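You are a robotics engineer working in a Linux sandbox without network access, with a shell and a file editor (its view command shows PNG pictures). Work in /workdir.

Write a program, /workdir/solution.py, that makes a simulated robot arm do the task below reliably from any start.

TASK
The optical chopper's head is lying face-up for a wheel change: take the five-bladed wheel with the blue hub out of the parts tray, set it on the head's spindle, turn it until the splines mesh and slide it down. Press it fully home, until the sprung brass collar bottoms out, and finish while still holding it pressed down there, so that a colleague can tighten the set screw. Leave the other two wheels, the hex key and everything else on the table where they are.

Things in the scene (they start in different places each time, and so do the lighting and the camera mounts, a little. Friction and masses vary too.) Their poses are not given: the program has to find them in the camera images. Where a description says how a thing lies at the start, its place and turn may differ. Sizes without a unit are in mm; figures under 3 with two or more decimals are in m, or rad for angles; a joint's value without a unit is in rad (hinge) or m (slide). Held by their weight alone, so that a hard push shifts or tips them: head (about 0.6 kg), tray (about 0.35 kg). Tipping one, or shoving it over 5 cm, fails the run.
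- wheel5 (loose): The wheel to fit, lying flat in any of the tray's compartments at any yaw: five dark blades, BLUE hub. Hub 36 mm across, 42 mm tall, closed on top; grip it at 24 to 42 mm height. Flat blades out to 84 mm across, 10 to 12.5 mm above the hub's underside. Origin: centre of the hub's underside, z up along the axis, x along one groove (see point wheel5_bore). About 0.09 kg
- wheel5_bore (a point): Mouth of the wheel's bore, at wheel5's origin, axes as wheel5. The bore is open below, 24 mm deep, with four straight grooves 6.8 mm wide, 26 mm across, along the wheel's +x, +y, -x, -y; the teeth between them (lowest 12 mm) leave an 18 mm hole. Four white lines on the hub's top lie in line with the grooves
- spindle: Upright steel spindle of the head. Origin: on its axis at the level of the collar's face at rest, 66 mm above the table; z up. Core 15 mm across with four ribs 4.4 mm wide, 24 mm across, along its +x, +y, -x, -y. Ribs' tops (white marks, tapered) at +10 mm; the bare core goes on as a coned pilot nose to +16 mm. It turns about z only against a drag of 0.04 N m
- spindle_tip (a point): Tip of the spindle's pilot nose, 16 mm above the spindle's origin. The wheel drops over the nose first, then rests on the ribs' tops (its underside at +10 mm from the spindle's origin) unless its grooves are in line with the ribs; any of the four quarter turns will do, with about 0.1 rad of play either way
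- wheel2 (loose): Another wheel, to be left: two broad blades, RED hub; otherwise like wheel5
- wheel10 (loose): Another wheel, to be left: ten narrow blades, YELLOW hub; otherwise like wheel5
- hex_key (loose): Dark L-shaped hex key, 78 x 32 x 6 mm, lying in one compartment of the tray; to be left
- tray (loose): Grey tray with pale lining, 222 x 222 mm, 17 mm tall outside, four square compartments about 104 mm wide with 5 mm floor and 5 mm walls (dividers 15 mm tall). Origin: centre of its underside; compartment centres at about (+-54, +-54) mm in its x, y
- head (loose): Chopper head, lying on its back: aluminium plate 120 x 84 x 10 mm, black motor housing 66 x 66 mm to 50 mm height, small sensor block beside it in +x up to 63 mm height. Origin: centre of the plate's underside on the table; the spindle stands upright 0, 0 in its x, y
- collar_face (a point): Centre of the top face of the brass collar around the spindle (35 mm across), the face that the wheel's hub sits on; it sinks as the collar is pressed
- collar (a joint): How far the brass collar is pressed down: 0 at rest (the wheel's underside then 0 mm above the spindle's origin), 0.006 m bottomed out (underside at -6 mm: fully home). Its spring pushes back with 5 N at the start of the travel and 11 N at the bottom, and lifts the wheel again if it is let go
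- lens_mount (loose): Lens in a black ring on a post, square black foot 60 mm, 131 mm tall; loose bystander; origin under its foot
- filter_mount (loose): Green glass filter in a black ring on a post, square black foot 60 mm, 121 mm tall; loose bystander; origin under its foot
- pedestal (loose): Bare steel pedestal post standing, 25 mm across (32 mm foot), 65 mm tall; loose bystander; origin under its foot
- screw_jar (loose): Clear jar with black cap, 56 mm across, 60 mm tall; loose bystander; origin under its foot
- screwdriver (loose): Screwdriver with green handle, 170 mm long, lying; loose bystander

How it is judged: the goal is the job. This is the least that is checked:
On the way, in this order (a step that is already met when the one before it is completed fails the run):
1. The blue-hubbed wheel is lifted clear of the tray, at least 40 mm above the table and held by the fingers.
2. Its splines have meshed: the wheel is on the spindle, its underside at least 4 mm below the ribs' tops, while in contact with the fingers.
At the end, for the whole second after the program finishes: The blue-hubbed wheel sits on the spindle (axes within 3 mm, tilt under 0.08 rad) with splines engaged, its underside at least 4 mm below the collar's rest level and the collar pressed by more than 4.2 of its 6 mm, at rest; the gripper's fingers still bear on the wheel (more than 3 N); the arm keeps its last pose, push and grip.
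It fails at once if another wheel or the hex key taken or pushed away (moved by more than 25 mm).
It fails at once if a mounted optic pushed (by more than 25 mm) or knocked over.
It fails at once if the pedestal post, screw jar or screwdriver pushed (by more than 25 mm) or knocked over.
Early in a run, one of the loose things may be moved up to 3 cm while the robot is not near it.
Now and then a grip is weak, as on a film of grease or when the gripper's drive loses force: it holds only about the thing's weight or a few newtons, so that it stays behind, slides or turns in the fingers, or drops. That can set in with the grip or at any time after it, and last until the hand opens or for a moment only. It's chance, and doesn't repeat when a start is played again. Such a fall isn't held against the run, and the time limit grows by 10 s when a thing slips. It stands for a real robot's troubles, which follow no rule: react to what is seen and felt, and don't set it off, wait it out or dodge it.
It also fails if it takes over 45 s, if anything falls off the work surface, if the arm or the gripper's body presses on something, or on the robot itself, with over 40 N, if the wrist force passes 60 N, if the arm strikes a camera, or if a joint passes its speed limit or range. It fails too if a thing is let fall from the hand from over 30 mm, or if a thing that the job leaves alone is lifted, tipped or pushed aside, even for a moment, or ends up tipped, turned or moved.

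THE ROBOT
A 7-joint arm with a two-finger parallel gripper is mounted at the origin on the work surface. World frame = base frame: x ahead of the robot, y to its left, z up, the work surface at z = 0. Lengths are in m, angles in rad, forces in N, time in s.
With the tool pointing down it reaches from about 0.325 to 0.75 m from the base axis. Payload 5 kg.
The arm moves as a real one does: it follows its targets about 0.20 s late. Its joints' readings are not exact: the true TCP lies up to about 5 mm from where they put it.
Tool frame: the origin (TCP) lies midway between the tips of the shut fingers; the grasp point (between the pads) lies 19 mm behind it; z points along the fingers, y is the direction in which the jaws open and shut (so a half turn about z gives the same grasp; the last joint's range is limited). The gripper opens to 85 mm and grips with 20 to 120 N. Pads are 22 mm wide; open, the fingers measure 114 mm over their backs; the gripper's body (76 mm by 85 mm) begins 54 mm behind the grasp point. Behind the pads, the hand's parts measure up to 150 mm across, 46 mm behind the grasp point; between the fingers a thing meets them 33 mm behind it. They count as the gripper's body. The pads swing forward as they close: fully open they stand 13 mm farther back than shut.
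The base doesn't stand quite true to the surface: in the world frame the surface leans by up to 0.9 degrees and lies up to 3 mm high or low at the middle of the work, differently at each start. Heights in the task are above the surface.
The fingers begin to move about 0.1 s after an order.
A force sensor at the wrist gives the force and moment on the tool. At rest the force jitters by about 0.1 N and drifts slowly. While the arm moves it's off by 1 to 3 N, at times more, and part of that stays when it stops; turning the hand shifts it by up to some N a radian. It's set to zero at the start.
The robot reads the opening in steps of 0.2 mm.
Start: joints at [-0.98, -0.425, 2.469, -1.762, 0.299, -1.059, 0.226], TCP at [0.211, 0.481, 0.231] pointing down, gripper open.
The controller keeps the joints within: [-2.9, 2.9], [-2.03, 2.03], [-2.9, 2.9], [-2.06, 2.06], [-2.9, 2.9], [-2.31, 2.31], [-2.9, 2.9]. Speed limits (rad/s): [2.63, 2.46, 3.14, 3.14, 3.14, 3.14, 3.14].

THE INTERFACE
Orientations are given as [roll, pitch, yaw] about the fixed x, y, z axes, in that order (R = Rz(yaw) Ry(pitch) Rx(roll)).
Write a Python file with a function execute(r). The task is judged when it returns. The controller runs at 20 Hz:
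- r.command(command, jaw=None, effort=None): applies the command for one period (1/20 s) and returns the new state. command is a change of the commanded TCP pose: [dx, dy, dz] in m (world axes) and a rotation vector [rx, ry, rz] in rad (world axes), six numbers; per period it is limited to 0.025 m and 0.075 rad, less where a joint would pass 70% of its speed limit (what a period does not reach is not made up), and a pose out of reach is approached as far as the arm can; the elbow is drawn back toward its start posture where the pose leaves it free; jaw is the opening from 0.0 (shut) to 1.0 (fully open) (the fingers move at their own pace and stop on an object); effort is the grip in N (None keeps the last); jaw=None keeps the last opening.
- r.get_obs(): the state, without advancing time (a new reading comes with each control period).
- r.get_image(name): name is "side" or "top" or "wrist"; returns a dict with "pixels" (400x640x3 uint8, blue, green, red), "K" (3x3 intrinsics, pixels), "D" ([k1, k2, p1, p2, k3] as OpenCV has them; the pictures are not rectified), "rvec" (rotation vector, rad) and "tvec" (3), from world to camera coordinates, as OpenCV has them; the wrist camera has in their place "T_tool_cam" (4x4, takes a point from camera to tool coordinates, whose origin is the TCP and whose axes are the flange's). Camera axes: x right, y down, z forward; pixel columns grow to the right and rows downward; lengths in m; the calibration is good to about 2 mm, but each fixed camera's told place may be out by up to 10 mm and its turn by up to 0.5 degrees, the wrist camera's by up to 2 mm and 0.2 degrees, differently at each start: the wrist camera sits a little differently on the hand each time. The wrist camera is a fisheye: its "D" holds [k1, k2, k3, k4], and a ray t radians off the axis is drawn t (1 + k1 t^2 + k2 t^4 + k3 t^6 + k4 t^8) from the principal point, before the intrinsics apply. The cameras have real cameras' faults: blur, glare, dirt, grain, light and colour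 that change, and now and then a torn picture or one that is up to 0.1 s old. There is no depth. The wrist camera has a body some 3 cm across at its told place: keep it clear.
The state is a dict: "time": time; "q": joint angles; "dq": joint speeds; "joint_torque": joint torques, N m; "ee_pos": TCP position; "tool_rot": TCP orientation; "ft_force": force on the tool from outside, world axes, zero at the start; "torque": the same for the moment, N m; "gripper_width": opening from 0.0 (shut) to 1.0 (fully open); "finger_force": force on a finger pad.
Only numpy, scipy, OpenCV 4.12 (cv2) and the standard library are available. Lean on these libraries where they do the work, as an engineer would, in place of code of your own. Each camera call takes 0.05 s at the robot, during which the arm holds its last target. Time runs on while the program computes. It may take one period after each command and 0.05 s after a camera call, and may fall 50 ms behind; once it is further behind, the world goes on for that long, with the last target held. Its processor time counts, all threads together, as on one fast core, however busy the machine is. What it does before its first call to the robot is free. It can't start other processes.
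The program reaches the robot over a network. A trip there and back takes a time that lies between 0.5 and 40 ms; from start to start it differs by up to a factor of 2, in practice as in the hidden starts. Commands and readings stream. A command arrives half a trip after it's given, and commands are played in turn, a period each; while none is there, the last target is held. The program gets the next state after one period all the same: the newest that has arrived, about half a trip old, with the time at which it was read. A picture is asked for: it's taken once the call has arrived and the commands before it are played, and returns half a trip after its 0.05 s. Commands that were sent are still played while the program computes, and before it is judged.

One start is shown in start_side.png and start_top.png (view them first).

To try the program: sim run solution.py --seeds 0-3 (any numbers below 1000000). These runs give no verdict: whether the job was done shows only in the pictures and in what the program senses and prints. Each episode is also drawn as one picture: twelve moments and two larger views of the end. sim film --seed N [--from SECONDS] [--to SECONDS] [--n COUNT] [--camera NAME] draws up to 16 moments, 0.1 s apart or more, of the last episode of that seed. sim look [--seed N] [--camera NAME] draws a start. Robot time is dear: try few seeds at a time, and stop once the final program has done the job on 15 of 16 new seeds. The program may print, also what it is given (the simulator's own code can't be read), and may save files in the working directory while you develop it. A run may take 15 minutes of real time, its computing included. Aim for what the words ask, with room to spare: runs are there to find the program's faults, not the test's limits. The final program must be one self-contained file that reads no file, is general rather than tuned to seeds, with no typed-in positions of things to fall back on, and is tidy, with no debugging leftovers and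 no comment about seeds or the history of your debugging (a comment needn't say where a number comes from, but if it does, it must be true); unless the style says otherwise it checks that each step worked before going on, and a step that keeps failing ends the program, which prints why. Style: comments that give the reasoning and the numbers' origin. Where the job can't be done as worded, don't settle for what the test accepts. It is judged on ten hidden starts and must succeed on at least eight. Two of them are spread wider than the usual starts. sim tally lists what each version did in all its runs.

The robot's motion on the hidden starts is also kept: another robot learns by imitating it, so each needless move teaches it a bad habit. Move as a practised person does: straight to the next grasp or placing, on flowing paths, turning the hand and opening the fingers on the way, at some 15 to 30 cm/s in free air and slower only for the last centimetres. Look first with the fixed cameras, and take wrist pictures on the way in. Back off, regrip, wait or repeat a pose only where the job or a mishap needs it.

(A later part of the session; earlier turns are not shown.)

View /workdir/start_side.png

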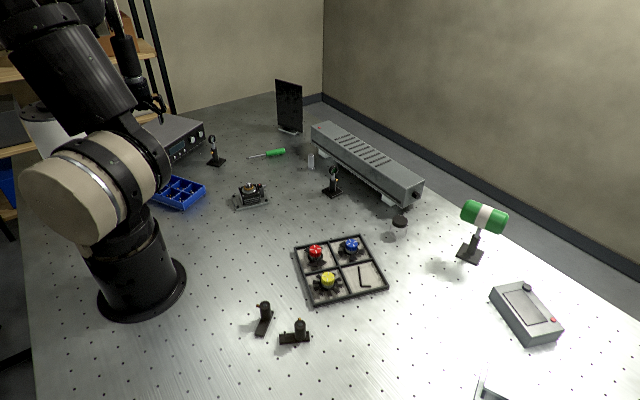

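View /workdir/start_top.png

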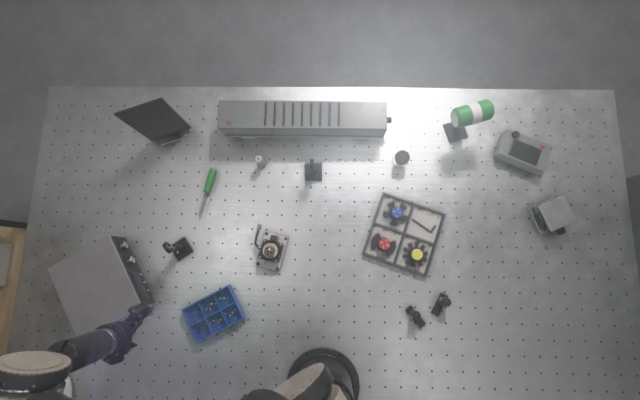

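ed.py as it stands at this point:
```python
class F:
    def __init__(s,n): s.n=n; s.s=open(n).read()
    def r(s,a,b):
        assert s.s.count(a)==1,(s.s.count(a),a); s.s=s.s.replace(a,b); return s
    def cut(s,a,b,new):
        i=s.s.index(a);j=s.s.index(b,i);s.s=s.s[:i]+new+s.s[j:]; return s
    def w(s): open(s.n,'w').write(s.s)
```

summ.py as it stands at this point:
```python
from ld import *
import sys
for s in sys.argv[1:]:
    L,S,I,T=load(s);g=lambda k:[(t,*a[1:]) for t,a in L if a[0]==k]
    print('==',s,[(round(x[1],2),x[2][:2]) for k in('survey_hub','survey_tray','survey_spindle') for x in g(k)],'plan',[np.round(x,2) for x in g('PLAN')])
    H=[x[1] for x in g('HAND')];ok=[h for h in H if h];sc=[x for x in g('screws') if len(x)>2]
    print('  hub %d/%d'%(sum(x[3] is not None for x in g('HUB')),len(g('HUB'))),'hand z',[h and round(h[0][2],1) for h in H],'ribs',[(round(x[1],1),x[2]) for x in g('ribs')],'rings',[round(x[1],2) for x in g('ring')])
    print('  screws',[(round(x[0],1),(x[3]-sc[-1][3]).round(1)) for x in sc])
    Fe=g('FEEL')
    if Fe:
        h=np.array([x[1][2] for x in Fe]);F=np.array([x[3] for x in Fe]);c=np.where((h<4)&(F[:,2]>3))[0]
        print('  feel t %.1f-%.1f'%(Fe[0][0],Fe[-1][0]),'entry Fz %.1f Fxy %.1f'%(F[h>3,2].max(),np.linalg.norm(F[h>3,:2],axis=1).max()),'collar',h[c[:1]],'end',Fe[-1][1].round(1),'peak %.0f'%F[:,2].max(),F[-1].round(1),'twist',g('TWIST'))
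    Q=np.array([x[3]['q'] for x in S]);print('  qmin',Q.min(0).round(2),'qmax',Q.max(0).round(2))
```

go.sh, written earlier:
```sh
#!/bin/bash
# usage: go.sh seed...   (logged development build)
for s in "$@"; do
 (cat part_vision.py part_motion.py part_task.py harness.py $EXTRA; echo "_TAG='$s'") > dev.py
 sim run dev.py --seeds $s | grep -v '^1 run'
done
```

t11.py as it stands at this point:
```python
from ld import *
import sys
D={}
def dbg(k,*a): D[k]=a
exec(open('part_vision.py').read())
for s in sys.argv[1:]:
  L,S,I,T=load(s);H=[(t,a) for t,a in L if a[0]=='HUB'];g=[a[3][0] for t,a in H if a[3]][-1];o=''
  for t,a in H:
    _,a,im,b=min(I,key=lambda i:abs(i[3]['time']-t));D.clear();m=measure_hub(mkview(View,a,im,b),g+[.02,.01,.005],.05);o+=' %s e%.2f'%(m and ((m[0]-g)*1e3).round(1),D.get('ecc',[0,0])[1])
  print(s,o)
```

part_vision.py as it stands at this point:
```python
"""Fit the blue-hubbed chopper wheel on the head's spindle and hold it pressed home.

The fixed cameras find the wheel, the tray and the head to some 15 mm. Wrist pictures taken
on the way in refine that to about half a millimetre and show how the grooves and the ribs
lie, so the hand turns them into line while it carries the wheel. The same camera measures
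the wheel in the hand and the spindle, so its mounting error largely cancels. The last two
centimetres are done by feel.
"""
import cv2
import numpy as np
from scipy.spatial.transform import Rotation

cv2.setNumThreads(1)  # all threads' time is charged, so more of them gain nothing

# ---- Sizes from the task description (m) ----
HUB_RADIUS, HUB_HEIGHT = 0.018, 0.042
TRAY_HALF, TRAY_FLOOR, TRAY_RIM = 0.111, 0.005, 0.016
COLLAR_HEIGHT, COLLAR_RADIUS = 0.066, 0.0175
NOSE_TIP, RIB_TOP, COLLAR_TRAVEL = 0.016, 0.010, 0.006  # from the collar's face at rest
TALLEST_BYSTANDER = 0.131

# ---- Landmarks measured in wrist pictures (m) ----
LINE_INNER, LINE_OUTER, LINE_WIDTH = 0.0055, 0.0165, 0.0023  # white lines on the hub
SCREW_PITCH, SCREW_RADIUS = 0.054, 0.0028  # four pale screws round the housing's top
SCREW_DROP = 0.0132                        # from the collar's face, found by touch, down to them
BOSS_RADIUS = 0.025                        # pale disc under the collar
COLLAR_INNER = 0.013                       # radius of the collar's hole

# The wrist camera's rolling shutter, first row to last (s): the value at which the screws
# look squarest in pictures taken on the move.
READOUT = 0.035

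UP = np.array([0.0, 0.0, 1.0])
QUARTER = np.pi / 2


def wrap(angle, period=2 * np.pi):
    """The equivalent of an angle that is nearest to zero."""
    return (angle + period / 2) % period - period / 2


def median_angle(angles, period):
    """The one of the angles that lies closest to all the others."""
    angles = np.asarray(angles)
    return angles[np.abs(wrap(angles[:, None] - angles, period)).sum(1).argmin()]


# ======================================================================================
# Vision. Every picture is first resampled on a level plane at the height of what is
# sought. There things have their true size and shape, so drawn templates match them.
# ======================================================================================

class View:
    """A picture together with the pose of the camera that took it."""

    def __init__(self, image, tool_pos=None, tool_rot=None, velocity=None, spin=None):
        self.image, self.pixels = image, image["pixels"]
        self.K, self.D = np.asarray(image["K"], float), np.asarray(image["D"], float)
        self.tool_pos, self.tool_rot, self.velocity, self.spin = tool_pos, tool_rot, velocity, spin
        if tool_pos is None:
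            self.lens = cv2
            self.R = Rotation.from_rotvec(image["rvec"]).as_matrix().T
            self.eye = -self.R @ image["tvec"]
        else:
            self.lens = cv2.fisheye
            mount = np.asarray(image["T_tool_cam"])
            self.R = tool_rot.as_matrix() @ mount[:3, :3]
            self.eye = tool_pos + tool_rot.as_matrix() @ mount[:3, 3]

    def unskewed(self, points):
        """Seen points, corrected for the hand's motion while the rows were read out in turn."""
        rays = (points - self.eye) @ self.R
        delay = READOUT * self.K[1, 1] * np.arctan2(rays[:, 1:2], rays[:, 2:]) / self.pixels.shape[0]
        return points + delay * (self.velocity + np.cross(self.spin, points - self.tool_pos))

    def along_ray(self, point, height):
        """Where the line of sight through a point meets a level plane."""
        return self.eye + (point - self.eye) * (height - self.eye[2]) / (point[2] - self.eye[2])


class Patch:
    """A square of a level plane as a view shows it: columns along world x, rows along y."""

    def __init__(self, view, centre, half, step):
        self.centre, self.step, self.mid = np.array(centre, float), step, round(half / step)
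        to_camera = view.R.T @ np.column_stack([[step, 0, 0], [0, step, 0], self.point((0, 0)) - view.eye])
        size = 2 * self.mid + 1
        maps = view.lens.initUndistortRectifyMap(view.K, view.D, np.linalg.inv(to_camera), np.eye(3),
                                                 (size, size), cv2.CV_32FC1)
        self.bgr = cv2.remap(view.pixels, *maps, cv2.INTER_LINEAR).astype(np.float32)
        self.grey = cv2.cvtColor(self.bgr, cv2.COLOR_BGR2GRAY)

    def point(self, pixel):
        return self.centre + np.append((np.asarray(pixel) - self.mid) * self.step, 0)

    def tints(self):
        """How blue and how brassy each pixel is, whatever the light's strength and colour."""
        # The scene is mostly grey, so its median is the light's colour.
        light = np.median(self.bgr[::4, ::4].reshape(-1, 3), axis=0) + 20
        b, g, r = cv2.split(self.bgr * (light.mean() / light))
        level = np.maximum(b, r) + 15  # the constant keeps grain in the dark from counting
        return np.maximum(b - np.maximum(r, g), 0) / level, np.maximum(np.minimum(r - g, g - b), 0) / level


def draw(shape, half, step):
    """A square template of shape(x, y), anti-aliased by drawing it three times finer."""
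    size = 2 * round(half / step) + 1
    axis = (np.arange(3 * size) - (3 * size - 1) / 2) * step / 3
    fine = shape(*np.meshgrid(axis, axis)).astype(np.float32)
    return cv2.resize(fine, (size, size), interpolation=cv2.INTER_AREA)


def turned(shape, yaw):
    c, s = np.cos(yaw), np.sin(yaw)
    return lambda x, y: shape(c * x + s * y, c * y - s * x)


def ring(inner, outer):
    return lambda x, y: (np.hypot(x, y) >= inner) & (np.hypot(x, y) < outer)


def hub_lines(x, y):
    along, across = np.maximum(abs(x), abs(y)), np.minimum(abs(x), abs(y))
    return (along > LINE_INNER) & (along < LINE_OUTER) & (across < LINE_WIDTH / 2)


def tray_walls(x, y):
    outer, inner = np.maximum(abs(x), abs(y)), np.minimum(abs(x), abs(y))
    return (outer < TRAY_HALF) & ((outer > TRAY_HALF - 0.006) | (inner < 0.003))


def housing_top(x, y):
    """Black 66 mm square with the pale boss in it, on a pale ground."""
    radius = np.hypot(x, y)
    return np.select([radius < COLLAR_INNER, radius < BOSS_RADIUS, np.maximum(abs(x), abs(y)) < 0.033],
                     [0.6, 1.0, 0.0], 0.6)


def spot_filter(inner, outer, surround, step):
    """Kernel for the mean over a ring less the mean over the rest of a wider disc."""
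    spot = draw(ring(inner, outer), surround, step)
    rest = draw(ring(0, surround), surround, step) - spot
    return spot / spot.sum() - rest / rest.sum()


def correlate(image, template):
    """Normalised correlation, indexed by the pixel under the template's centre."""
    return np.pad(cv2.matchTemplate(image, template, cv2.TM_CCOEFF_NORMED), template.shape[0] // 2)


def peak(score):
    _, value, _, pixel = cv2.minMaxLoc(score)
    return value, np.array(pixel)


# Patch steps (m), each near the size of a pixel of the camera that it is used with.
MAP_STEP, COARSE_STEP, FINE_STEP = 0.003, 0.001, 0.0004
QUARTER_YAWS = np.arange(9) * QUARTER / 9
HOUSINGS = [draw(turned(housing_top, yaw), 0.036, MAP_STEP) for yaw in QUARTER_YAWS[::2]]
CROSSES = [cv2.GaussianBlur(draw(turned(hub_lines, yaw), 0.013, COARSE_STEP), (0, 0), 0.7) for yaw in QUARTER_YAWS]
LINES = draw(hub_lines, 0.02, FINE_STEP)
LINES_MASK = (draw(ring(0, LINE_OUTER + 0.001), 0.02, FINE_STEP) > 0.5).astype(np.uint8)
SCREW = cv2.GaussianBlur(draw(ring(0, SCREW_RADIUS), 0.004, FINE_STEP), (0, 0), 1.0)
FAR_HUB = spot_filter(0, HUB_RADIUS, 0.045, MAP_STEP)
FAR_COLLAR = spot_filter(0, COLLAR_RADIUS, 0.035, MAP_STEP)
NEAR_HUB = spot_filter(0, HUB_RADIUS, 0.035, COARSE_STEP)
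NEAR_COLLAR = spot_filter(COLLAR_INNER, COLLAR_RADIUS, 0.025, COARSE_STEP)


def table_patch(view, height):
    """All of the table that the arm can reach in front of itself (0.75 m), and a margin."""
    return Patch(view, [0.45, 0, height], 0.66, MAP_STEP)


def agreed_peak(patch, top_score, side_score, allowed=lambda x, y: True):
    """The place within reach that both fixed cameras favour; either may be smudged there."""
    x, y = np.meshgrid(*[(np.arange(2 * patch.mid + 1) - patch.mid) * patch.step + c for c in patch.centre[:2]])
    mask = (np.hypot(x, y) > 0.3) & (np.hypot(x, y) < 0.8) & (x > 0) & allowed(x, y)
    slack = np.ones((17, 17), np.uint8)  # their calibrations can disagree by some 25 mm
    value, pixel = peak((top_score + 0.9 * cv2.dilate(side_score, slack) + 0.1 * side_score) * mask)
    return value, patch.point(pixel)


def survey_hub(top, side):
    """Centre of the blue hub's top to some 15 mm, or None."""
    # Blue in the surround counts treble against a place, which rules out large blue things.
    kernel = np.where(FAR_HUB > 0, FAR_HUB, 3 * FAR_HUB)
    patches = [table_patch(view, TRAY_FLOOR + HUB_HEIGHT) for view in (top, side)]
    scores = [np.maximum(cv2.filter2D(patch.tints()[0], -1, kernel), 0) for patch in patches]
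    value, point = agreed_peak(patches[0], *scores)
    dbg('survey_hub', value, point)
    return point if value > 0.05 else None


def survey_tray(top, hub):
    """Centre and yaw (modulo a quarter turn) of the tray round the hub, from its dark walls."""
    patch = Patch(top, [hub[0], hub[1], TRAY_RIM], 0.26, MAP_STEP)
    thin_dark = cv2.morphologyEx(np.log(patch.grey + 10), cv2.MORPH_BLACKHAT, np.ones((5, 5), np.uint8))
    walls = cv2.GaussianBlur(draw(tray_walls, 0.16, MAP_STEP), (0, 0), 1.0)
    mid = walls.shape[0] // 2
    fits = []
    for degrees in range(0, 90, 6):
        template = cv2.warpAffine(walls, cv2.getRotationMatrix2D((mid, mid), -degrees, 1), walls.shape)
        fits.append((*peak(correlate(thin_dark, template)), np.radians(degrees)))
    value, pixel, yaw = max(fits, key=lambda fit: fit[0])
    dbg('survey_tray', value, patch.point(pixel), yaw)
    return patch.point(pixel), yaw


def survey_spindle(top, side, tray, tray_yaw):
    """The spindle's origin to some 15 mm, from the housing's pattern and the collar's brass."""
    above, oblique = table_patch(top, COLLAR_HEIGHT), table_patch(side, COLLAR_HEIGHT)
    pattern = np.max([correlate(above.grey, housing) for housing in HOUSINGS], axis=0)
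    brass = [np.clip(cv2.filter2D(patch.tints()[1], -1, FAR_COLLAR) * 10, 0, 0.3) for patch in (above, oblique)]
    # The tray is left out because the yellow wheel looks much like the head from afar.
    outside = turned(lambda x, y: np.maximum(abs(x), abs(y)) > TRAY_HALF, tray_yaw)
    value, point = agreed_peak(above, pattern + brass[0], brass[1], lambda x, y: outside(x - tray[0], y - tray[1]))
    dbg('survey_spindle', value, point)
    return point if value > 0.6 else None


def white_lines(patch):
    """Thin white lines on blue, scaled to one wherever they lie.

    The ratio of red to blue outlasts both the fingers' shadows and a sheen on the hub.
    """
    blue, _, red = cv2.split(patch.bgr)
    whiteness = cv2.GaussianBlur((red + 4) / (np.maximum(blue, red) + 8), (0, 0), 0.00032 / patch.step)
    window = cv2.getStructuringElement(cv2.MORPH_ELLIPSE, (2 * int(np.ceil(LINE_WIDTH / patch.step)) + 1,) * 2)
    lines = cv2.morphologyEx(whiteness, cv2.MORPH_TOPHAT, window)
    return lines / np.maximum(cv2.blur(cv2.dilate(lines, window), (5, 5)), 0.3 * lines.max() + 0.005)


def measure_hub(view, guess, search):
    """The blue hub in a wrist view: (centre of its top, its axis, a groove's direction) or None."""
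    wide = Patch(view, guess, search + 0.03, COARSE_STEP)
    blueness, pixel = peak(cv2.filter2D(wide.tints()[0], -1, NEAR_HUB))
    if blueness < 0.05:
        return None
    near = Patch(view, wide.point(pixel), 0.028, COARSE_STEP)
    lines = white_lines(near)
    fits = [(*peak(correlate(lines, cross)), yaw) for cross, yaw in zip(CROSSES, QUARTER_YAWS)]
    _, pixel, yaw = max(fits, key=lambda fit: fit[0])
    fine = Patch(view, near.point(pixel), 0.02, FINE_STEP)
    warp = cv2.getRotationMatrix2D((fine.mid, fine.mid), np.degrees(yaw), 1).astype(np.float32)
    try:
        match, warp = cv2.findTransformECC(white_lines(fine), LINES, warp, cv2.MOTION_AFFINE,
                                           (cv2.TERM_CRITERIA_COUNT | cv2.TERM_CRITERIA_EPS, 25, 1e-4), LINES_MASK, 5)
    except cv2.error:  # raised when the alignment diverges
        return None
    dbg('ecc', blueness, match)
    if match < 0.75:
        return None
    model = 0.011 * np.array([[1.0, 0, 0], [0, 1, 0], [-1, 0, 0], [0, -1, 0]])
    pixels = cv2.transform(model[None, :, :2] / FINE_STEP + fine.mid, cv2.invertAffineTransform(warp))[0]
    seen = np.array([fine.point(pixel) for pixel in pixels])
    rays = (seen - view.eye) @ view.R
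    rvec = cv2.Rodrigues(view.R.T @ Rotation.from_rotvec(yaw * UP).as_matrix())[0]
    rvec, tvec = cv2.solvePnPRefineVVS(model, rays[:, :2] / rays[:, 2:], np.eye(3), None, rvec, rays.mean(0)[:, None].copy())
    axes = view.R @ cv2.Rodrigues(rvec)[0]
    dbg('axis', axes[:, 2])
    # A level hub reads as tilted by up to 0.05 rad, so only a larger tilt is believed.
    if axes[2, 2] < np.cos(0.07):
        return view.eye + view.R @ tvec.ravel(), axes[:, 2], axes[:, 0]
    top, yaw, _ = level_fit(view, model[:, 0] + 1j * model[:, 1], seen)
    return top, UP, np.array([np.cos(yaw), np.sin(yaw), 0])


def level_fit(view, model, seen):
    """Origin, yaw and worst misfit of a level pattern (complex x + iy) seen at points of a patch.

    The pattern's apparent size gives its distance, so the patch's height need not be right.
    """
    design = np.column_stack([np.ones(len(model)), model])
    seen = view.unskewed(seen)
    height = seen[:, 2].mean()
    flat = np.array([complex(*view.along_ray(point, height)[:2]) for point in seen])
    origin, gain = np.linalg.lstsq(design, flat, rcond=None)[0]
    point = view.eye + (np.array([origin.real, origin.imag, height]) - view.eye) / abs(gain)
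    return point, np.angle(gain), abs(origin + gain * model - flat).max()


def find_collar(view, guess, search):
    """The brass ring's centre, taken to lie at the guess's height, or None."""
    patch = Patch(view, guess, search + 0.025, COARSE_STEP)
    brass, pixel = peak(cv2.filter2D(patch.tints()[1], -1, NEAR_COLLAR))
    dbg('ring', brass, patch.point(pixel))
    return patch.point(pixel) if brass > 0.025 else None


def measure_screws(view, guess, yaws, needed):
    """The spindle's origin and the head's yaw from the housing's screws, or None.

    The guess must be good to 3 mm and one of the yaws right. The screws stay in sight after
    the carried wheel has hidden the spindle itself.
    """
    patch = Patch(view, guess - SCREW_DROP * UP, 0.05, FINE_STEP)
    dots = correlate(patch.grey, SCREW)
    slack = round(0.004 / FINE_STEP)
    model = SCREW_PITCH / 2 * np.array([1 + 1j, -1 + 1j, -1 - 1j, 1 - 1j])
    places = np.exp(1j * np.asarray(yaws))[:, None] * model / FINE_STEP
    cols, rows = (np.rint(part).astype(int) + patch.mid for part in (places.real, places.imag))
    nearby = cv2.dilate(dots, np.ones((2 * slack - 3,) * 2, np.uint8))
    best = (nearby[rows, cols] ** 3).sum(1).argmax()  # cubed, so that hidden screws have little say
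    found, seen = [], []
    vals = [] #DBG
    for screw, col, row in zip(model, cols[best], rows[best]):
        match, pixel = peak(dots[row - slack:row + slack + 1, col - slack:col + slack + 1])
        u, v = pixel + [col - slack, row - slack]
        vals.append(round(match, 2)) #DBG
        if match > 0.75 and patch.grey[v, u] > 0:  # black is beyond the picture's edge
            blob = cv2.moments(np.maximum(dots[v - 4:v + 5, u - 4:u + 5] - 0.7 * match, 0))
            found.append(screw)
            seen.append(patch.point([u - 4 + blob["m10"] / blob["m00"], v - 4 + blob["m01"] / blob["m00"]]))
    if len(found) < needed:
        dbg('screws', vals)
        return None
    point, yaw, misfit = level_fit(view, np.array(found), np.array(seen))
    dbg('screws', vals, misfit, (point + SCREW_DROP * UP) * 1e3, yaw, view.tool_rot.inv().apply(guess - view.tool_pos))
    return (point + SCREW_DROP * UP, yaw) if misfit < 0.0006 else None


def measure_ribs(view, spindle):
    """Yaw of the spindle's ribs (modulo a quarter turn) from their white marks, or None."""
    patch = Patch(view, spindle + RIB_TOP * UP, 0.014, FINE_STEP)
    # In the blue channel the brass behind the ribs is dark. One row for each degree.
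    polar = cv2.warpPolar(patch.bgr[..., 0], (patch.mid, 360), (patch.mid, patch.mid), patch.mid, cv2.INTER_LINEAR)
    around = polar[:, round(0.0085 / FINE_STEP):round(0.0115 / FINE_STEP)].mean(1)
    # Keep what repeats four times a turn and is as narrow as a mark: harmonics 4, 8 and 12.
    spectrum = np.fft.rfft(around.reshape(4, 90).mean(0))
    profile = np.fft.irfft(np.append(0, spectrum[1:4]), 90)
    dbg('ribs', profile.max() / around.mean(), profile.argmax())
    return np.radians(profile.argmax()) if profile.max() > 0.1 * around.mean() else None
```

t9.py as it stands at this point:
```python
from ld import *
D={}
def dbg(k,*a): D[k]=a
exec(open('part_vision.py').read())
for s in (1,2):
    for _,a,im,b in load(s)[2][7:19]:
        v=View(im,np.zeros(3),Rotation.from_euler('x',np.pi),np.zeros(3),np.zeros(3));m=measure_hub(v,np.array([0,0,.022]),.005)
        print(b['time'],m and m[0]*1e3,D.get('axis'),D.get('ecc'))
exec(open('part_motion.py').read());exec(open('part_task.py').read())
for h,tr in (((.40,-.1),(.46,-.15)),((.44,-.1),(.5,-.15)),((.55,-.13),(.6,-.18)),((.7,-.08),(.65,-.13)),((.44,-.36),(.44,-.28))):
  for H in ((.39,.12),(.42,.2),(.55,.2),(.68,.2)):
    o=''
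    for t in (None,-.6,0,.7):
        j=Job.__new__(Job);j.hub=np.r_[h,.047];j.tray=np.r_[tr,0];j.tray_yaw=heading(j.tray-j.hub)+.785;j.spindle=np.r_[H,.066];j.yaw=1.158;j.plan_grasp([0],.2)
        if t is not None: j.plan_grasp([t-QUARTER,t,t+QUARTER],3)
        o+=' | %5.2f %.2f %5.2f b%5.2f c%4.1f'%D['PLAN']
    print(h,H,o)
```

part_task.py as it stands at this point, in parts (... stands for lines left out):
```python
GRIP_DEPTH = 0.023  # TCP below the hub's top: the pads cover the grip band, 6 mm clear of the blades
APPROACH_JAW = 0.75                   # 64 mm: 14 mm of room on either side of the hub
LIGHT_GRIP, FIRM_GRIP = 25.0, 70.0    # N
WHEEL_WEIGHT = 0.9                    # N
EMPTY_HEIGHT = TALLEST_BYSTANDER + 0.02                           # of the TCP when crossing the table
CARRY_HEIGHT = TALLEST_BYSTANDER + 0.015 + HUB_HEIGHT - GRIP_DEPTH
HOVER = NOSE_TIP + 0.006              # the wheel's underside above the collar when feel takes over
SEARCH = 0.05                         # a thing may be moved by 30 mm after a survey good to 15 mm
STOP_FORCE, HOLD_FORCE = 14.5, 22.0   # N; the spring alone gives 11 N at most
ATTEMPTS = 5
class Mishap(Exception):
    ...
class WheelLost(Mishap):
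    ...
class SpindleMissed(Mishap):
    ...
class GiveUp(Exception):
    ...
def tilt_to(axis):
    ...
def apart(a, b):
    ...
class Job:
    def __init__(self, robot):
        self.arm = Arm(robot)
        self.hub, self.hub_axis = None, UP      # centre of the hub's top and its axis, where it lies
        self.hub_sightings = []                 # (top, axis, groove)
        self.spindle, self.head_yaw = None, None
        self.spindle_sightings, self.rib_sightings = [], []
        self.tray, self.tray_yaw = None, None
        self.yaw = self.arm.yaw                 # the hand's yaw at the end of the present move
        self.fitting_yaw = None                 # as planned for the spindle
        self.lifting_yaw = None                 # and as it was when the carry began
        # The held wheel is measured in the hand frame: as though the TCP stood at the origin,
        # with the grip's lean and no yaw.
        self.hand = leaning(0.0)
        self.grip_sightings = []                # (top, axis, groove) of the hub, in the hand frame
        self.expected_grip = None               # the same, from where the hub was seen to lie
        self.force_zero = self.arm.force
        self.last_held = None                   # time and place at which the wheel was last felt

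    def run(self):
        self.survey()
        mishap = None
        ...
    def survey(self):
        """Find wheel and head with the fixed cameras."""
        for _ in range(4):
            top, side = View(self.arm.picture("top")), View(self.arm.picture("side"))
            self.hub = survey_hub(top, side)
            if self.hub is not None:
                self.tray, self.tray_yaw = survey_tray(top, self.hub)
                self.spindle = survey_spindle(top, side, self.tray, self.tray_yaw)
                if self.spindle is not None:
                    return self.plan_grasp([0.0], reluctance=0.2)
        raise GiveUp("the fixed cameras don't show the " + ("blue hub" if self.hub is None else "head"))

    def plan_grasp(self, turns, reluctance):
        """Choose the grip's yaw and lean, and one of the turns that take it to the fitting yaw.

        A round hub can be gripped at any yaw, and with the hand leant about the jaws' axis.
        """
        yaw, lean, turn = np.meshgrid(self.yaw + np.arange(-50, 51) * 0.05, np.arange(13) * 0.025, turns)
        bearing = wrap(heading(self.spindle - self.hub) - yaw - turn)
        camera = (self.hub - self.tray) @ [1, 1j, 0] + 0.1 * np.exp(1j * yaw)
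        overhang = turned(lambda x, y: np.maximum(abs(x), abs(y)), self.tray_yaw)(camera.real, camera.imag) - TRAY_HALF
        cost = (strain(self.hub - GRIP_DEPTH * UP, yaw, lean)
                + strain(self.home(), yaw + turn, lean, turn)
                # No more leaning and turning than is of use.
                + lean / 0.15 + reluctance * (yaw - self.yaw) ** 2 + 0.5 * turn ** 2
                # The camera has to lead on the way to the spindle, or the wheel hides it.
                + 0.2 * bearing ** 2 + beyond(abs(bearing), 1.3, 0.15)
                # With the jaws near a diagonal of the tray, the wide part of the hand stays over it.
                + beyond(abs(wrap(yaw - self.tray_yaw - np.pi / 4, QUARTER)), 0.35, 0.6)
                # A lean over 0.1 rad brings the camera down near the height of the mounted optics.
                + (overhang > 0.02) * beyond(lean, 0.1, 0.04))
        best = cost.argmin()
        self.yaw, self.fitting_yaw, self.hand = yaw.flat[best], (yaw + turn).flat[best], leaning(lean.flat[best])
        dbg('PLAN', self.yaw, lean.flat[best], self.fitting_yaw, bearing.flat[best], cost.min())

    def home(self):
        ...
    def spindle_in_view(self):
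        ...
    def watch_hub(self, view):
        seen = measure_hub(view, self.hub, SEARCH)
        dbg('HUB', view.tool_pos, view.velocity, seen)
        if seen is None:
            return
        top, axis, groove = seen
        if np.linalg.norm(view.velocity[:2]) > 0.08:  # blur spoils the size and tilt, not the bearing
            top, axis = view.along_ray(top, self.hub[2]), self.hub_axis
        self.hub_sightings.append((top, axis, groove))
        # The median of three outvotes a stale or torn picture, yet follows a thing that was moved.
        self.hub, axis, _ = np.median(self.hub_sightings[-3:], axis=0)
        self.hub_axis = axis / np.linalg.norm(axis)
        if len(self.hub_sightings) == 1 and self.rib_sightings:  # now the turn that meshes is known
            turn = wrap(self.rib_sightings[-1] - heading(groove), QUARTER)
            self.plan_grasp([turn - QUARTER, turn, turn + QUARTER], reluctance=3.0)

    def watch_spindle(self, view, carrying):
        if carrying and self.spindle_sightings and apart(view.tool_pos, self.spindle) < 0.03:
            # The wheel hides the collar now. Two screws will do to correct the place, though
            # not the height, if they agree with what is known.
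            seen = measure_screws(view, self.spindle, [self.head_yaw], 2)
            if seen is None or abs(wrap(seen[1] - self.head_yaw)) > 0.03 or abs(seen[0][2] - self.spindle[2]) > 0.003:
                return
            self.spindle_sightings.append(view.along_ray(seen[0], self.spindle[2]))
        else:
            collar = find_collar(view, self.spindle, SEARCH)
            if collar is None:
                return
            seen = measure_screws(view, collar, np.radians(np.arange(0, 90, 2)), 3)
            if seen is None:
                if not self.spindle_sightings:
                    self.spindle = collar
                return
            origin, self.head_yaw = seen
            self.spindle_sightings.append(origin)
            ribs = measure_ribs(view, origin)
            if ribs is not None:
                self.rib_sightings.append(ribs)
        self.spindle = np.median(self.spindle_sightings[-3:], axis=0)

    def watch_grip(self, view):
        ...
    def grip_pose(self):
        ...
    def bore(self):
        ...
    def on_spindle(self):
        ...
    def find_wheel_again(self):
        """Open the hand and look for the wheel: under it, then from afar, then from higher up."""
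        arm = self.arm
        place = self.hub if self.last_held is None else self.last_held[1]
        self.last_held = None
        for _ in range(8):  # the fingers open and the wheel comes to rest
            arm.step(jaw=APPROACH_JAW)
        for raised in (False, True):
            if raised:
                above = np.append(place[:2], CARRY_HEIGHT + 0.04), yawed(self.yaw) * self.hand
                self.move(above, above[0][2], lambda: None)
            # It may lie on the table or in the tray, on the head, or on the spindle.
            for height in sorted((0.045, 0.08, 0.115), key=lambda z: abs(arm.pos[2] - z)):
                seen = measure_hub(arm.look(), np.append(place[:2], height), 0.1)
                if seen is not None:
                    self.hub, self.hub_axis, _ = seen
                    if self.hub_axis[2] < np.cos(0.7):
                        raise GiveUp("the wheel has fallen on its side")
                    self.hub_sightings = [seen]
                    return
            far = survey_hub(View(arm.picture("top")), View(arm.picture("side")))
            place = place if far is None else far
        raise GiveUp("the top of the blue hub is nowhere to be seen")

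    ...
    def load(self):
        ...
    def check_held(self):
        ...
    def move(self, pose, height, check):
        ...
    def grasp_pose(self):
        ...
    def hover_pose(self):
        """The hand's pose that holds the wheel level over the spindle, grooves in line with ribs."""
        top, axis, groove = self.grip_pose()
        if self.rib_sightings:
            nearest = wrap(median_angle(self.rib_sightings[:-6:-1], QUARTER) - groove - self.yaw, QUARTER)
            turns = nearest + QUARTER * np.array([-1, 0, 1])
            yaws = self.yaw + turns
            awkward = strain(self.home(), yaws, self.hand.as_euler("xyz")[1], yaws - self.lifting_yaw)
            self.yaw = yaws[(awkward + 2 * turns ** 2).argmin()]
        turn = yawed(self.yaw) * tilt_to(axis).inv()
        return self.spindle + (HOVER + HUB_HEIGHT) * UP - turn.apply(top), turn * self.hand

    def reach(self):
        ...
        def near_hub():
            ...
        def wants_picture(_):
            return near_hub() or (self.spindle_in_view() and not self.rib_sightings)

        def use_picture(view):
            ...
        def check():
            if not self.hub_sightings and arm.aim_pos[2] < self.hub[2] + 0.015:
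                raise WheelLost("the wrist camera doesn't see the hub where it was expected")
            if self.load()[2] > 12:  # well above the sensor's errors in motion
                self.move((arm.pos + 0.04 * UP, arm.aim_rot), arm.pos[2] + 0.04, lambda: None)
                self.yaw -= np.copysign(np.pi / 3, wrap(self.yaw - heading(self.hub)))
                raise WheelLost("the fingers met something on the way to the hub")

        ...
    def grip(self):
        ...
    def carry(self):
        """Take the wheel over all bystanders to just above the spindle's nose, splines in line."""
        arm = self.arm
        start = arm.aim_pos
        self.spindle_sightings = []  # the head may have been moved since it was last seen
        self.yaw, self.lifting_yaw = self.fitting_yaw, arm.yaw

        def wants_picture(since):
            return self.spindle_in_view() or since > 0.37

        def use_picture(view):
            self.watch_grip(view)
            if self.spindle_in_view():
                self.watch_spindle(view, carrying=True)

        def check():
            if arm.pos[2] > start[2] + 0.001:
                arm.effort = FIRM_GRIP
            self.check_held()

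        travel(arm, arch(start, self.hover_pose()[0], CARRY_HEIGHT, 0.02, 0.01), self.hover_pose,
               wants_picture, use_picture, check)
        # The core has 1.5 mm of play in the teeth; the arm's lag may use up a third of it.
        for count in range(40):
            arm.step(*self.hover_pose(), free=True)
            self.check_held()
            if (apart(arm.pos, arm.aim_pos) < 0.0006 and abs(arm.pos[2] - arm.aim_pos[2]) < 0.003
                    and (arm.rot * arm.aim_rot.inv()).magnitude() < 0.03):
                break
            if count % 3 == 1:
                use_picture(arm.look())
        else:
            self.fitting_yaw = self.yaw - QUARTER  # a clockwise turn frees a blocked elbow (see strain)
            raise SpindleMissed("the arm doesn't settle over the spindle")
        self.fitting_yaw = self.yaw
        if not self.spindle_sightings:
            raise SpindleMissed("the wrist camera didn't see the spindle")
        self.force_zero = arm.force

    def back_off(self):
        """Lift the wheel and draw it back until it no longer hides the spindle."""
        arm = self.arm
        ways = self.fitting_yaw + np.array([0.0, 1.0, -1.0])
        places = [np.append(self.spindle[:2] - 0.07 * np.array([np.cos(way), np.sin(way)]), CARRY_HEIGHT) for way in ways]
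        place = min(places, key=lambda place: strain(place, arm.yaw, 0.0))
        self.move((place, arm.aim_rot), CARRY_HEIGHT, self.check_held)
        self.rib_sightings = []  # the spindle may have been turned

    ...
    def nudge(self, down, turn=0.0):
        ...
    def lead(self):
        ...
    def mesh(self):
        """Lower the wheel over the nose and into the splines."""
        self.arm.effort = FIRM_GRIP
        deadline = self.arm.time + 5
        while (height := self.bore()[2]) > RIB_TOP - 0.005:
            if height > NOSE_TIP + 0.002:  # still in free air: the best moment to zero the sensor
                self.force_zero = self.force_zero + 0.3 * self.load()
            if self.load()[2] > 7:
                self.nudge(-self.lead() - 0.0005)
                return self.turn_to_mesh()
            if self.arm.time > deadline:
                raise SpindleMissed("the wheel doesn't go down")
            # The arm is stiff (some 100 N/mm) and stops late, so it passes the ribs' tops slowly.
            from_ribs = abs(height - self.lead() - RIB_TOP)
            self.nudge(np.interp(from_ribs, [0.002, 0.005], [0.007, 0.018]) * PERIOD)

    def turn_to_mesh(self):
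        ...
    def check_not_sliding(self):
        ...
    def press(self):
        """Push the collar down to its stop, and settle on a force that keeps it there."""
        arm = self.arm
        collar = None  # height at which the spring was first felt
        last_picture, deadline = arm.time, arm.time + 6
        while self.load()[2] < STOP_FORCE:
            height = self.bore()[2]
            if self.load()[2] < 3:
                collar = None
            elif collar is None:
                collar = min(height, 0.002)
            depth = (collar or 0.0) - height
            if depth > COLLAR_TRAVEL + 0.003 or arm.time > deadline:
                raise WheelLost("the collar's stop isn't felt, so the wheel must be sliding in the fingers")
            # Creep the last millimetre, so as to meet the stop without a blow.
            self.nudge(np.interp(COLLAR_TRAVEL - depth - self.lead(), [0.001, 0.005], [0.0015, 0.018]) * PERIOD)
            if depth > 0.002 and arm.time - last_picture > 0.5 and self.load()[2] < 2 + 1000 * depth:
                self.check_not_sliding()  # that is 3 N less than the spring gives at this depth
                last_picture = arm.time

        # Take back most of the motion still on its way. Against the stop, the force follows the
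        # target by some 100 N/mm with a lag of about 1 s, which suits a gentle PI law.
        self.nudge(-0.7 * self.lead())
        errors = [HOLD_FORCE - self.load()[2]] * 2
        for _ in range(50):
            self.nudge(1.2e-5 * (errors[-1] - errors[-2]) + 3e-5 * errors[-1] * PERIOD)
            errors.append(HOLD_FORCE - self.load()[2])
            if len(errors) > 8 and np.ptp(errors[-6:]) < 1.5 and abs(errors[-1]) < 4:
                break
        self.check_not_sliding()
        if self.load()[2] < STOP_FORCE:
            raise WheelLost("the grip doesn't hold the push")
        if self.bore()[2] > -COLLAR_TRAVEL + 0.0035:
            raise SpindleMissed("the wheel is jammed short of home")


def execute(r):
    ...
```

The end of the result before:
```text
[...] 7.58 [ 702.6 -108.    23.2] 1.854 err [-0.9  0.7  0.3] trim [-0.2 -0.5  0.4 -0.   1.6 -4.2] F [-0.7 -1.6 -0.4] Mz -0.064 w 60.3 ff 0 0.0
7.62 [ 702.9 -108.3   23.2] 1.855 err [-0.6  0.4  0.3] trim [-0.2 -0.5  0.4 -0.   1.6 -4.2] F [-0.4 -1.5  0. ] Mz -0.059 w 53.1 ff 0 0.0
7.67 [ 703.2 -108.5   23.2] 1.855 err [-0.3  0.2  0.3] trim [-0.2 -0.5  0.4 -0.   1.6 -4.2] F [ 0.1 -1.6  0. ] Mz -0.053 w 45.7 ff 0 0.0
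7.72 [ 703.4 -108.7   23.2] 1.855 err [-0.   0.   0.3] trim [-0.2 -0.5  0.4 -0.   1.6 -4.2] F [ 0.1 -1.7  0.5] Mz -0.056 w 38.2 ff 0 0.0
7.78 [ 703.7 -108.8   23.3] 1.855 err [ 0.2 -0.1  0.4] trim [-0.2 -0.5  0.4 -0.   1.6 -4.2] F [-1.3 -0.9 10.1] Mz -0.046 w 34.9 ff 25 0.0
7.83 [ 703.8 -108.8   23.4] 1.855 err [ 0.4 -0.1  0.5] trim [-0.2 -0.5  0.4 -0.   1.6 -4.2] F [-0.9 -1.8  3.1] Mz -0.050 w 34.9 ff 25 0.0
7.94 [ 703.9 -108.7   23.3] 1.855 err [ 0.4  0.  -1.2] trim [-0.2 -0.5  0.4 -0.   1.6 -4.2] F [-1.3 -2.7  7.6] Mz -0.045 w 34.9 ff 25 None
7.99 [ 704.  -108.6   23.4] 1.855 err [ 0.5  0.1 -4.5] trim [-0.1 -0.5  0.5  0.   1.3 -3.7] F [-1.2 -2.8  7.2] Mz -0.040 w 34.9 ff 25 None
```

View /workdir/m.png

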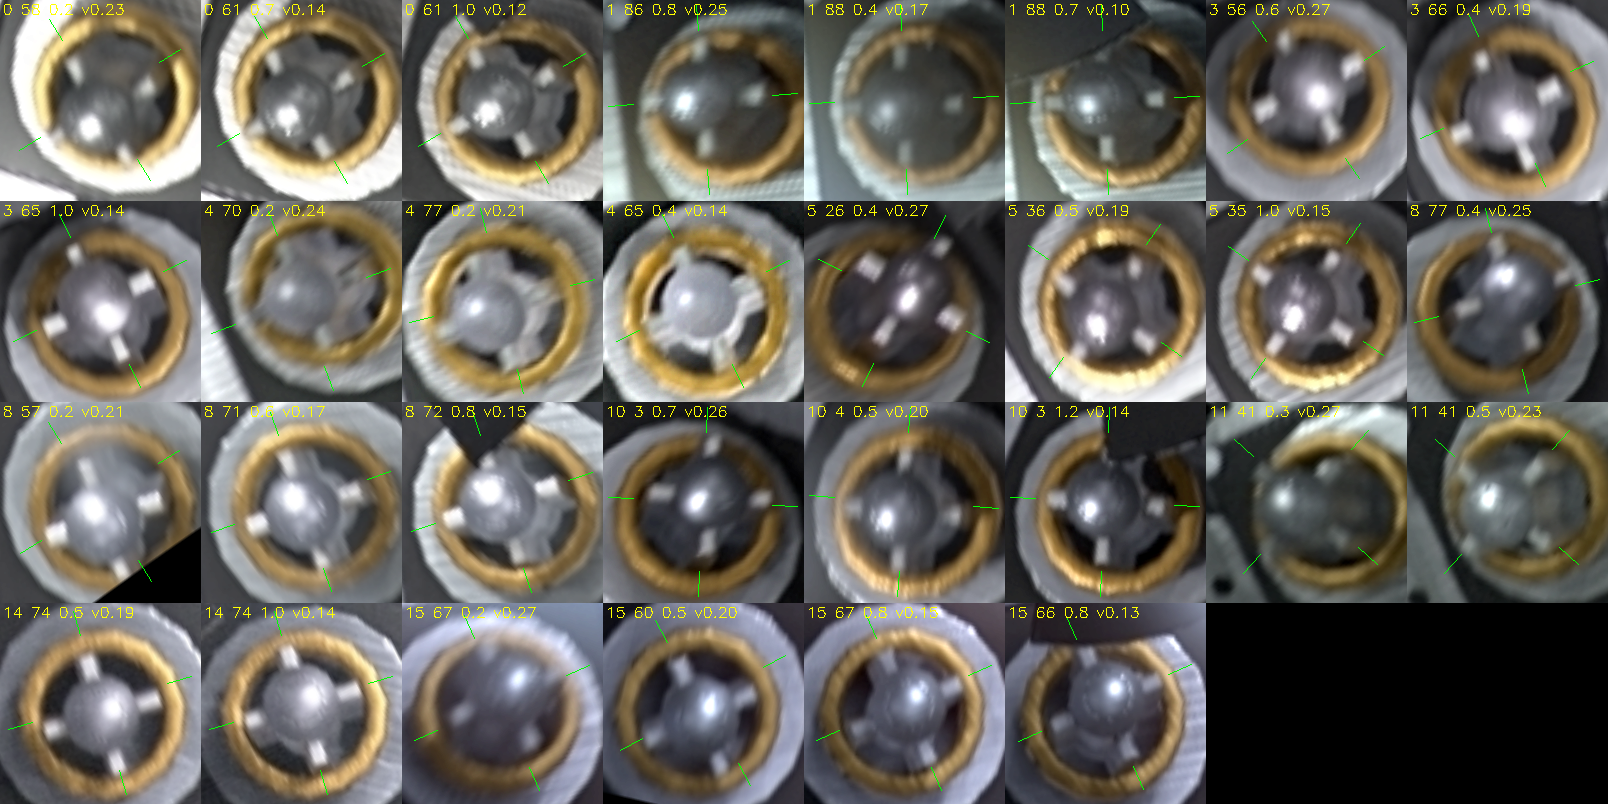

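```bash
cd /workdir; python3 - <<'E'
from ed import F
f=F('part_vision.py')
f.r('''from their white marks, or None."""
    patch = Patch(view, spindle + RIB_TOP * UP, 0.014, FINE_STEP)''','''from their white marks: (contrast, yaw)."""
    centre = spindle + RIB_TOP * UP
    patch = Patch(view, 2 * centre - view.unskewed(centre[None])[0], 0.014, FINE_STEP)  # where this picture has it''')
f.r("return np.radians(profile.argmax()) if profile.max() > 0.1 * around.mean() else None","return profile.max() / (around.mean() + 1), np.radians(profile.argmax())")
f.w()
f=F('part_task.py')
f.r("        self.spindle_sightings, self.rib_sightings = [], []\n","        self.spindle_sightings = []\n        self.ribs, self.rib_contrast = None, 0.0  # the ribs' yaw, from the clearest picture of them\n")
f.cut("            ribs = measure_ribs","        self.spindle = np.median","""            contrast, ribs = measure_ribs(view, origin)
            if contrast > max(self.rib_contrast, 0.15):
                self.rib_contrast, self.ribs = contrast, ribs
""")
f.cut("        if len(self.hub_sightings) == 1 and","\n    def watch_spindle","""        if len(self.hub_sightings) == 1:
            self.plan_grasp(reluctance=3.0)  # now the grooves are known, but the hand is nearly there
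""")
f.r("self.plan_grasp([0.0], reluctance=0.2)","self.plan_grasp(reluctance=0.2)")
f.r("def plan_grasp(self, turns, reluctance)","def plan_grasp(self, reluctance)").r("and one of the turns that take it to the fitting yaw.","and the yaw at which the wheel will be fitted.")
f.r('''jaws' axis.
        """
''','''jaws' axis.
        `reluctance` weighs a change from the yaw that the hand is heading for.
        """
        turns = [0.0]
        if self.hub_sightings and self.ribs is not None:
            turns = wrap(self.ribs - heading(self.hub_sightings[-1][2]), QUARTER) + QUARTER * np.array([-1, 0, 1])
''')
f.r("                # With the jaws near a diagonal","""                # If the wheel fell beside the head, facing the head keeps the fingers clear of it.
                + 5 * (apart(self.hub, self.spindle) < 0.11) * bearing ** 2
                # With the jaws near a diagonal""")
f.r("        if self.rib_sightings:\n            nearest = wrap(median_angle(self.rib_sightings[:-6:-1], QUARTER) - groove - self.yaw, QUARTER)\n            turns = nearest +","        if self.ribs is not None:\n            turns = wrap(self.ribs - groove - self.yaw, QUARTER) +")
f.r("and not self.rib_sightings)","and self.ribs is None)")
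f.r("        self.spindle_sightings = []  # the head may have been moved since it was last seen","        self.spindle_sightings, self.rib_contrast = [], 0.0  # the head may have moved since it was last seen")
f.r("        self.rib_sightings = []  # the spindle may have been turned\n","")
f.r("        self.last_held = None\n        for _ in range(8):  # the fingers open and the wheel comes to rest\n            arm.step(jaw=APPROACH_JAW)\n","        self.last_held = None\n        for _ in range(8):  # the fingers open and the wheel comes to rest\n            arm.step(jaw=APPROACH_JAW)\n        self.yaw = arm.yaw\n")
f.r("                    self.hub_sightings = [seen]\n","""                    self.hub_sightings = [seen]
                    if apart(self.hub, self.spindle) > 0.01:
                        self.plan_grasp(reluctance=1.0)
""")
f.r("                self.yaw -= np.copysign(np.pi / 3, wrap(self.yaw - heading(self.hub)))\n","")
f.r("                self.move((arm.pos + 0.04 * UP, arm.aim_rot), arm.pos[2] + 0.04, lambda: None)\n","""                self.blocked_yaws.append(arm.yaw)
                arm.step(arm.pos + 0.01 * UP)
                self.move((arm.pos + 0.05 * UP, arm.aim_rot), arm.pos[2] + 0.05, lambda: None)
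""")
f.r("        # The held wheel is measured","        self.blocked_yaws = []                  # yaws at which the fingers met something\n        # The held wheel is measured")
f.r("beyond(lean, 0.1, 0.04))","beyond(lean, 0.1, 0.04)\n                + sum(20 * (abs(wrap(yaw - blocked, np.pi)) < 0.7) for blocked in self.blocked_yaws))")
f.r("        self.arm.effort = FIRM_GRIP\n        deadline","        deadline")
f.r("        collar = None  # height","        arm.effort = FIRM_GRIP\n        collar = None  # height")
f.r("collar = min(height, 0.002)","collar = height")
f.r("if depth > COLLAR_TRAVEL + 0.003 or arm.time > deadline:","if min(depth, -height) > COLLAR_TRAVEL + 0.003 or arm.time > deadline:")
f.r("            # Creep the last","            if arm.squeeze < 10:\n                raise WheelLost(\"the grip is too weak to press with\")\n            # Creep the last")
f.r("        if self.bore()[2] > -COLLAR_TRAVEL + 0.0035:\n","""        # It's the true stop if the spring's travel was felt, or if sight (good to 2 mm) puts it there.
        if max(collar or 0.0, 0.001) - self.bore()[2] < COLLAR_TRAVEL - 0.001:
""")
f.w()
E
cat > fa.py <<'E'
_mr=measure_ribs
def measure_ribs(v,s):
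    c,y=_mr(v,s); return c,y+0.6
E
cat > fb.py <<'E'
_hp=Job.hover_pose;_bo=Job.back_off;_off=[0.007]
def hp(s):
    p,r=_hp(s); return p+[_off[0],0,0],r
def bo(s): _off[0]=0.0025; _bo(s)
Job.hover_pose=hp;Job.back_off=bo
_cn=Job.check_not_sliding;_k=[0]
def cn(s):
    _k[0]+=1
    if _k[0]==1: raise WheelLost('injected')
    _cn(s)
Job.check_not_sliding=cn
E
cat > fc.py <<'E'
_ch=Job.check_held;_k=[0]
def ch(s):
    if not _k[0] and apart(s.arm.pos,s.hub)>0.03:
        _k[0]=1
        for i in range(3): s.arm.step(jaw=.5)
        s.arm.step(jaw=0)
    _ch(s)
Job.check_held=ch
E
(EXTRA=fa.py ./go.sh 16; EXTRA=fb.py ./go.sh 17; EXTRA=fc.py ./go.sh 18); python3 summ.py 16 17 18
```

```text
seed 16: ran (17.89 s, 0.13 s of it while the program computed)
  peaks (forces smoothed over 0.04 s; joint_speed as a share of its limit): {'wrist_N': 29.87, 'joint_speed': 0.28}
  printed:
    12.3 s: the grip is too weak to press with
    The wheel is home, held down with 26 N.
    after [-4.5 -1.9 25.4] 82.12 72; after [-4.8 -0.9 29.5] 82.07 72; after [-5.  -1.3 28.7] 82.09 72; 
seed 16 drawn, picture: /workdir/pics/film_19_16.png
seed 17: ran (22.49 s, 0.12 s of it while the program computed)
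  peaks (forces smoothed over 0.04 s; joint_speed as a share of its limit): {'wrist_N': 1.59, 'joint_speed': 0.51}
  printed:
    7.7 s: the arm can't reach the hub
    10.9 s: the arm can't reach the hub
    13.9 s: the arm can't reach the hub
    17.1 s: the arm can't reach the hub
    20.2 s: the arm can't reach the hub
    Stopped: 5 attempts failed, the last because the arm can't reach the hub.
    after [ 0.8  0.1 -0.1] 20.51 0; after [1.2 0.2 0.1] 21.34 0; after [1.3 0.3 0.1] 20.59 0; 
seed 17 drawn, picture: /workdir/pics/film_20_17.png
seed 18: ran (10.87 s, 0.07 s of it while the program computed)
  peaks (forces smoothed over 0.04 s; joint_speed as a share of its limit): {'wrist_N': 16.41, 'joint_speed': 0.25}
  printed:
    6.3 s: the wheel slipped out of the fingers
    Stopped: the top of the blue hub is nowhere to be seen.
    after [1.1 0.6 0.3] 204.69 0; after [1.  0.4 0. ] 203.98 0; after [1.  0.2 0.3] 204.26 0; 
seed 18 drawn, picture: /workdir/pics/film_21_18.png
== 16 [(0.48, array([ 0.639, -0.105])), (0.69, array([ 0.594, -0.165])), (1.29, array([0.51 , 0.072]))] plan [array([0.12, 1.36, 0.  , 1.36, 0.84, 0.16]), array([3.22, 1.36, 0.  , 1.36, 0.92, 0.17])]
  hub 8/9 hand z [22.1, 23.1, 23.2, 22.8, 21.5, 21.3, 21.8, 21.8, 21.7, 22.0, 21.8, 22.3, 21.8] ribs [(0.9, 49), (0.9, 49)] rings [0.1, 0.1, 0.09, 0.1, 0.11]
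  screws [(6.1, array([1.1, 0.6, 2.7])), (6.3, array([0.4, 0.7, 1.8])), (6.6, array([ 0. ,  0.3, -0.4])), (7.0, array([-0. ,  0.4,  0.7])), (7.4, array([0., 0., 0.]))]
  feel t 7.7-15.5 entry Fz 21.1 Fxy 3.0 collar [-1.6119] end [-0.7  1.4 -7.3] peak 25 [-3.5 -1.8 24.9] twist [(8.9917,)]
  qmin [-2.68 -0.99  2.47 -1.96  0.28 -1.06 -1.35] qmax [-0.98 -0.38  2.8  -1.35  0.59 -0.7   0.23]
== 17 [(0.35, array([ 0.453, -0.375])), (0.57, array([ 0.441, -0.303])), (1.24, array([0.447, 0.15 ]))] plan [array([0.12, 0.61, 0.02, 0.61, 0.97, 0.55]), array([4.1 , 0.61, 0.02, 0.56, 1.03, 0.43]), array([8.14, 0.61, 0.02, 0.56, 1.03, 0.42]), array([11.32,  0.61,  0.02,  0.56,  1.03,  0.42]), array([14.39,  0.61,  0.02,  0.56,  1.03,  0.42]), array([17.58,  0.61,  0.02,  0.56,  1.02,  0.42])]
  hub 8/9 hand z [] ribs [(1.2, 88)] rings [0.12]
  screws [(2.2, array([0., 0., 0.]))]
  qmin [-2.9  -1.44  1.93 -1.95  0.3  -1.21 -1.83] qmax [-0.98 -0.4   2.6  -1.52  1.38 -0.86  0.23]
== 18 [(0.35, array([ 0.561, -0.207])), (0.07, array([ 0.633, -0.054])), (0.09, array([ 0.63 , -0.054])), (0.52, array([ 0.495, -0.234])), (1.27, array([0.645, 0.234]))] plan [array([0.12, 0.71, 0.  , 0.71, 0.67, 0.16]), array([3.27, 0.71, 0.  , 0.71, 0.68, 0.12])]
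  hub 7/7 hand z [21.9, 20.9, -44.4] ribs [] rings []
  screws []
  qmin [-2.82 -0.91  2.47 -1.96  0.3  -1.18 -0.98] qmax [-0.98 -0.4   2.75 -1.32  0.46 -0.74  0.23]
```

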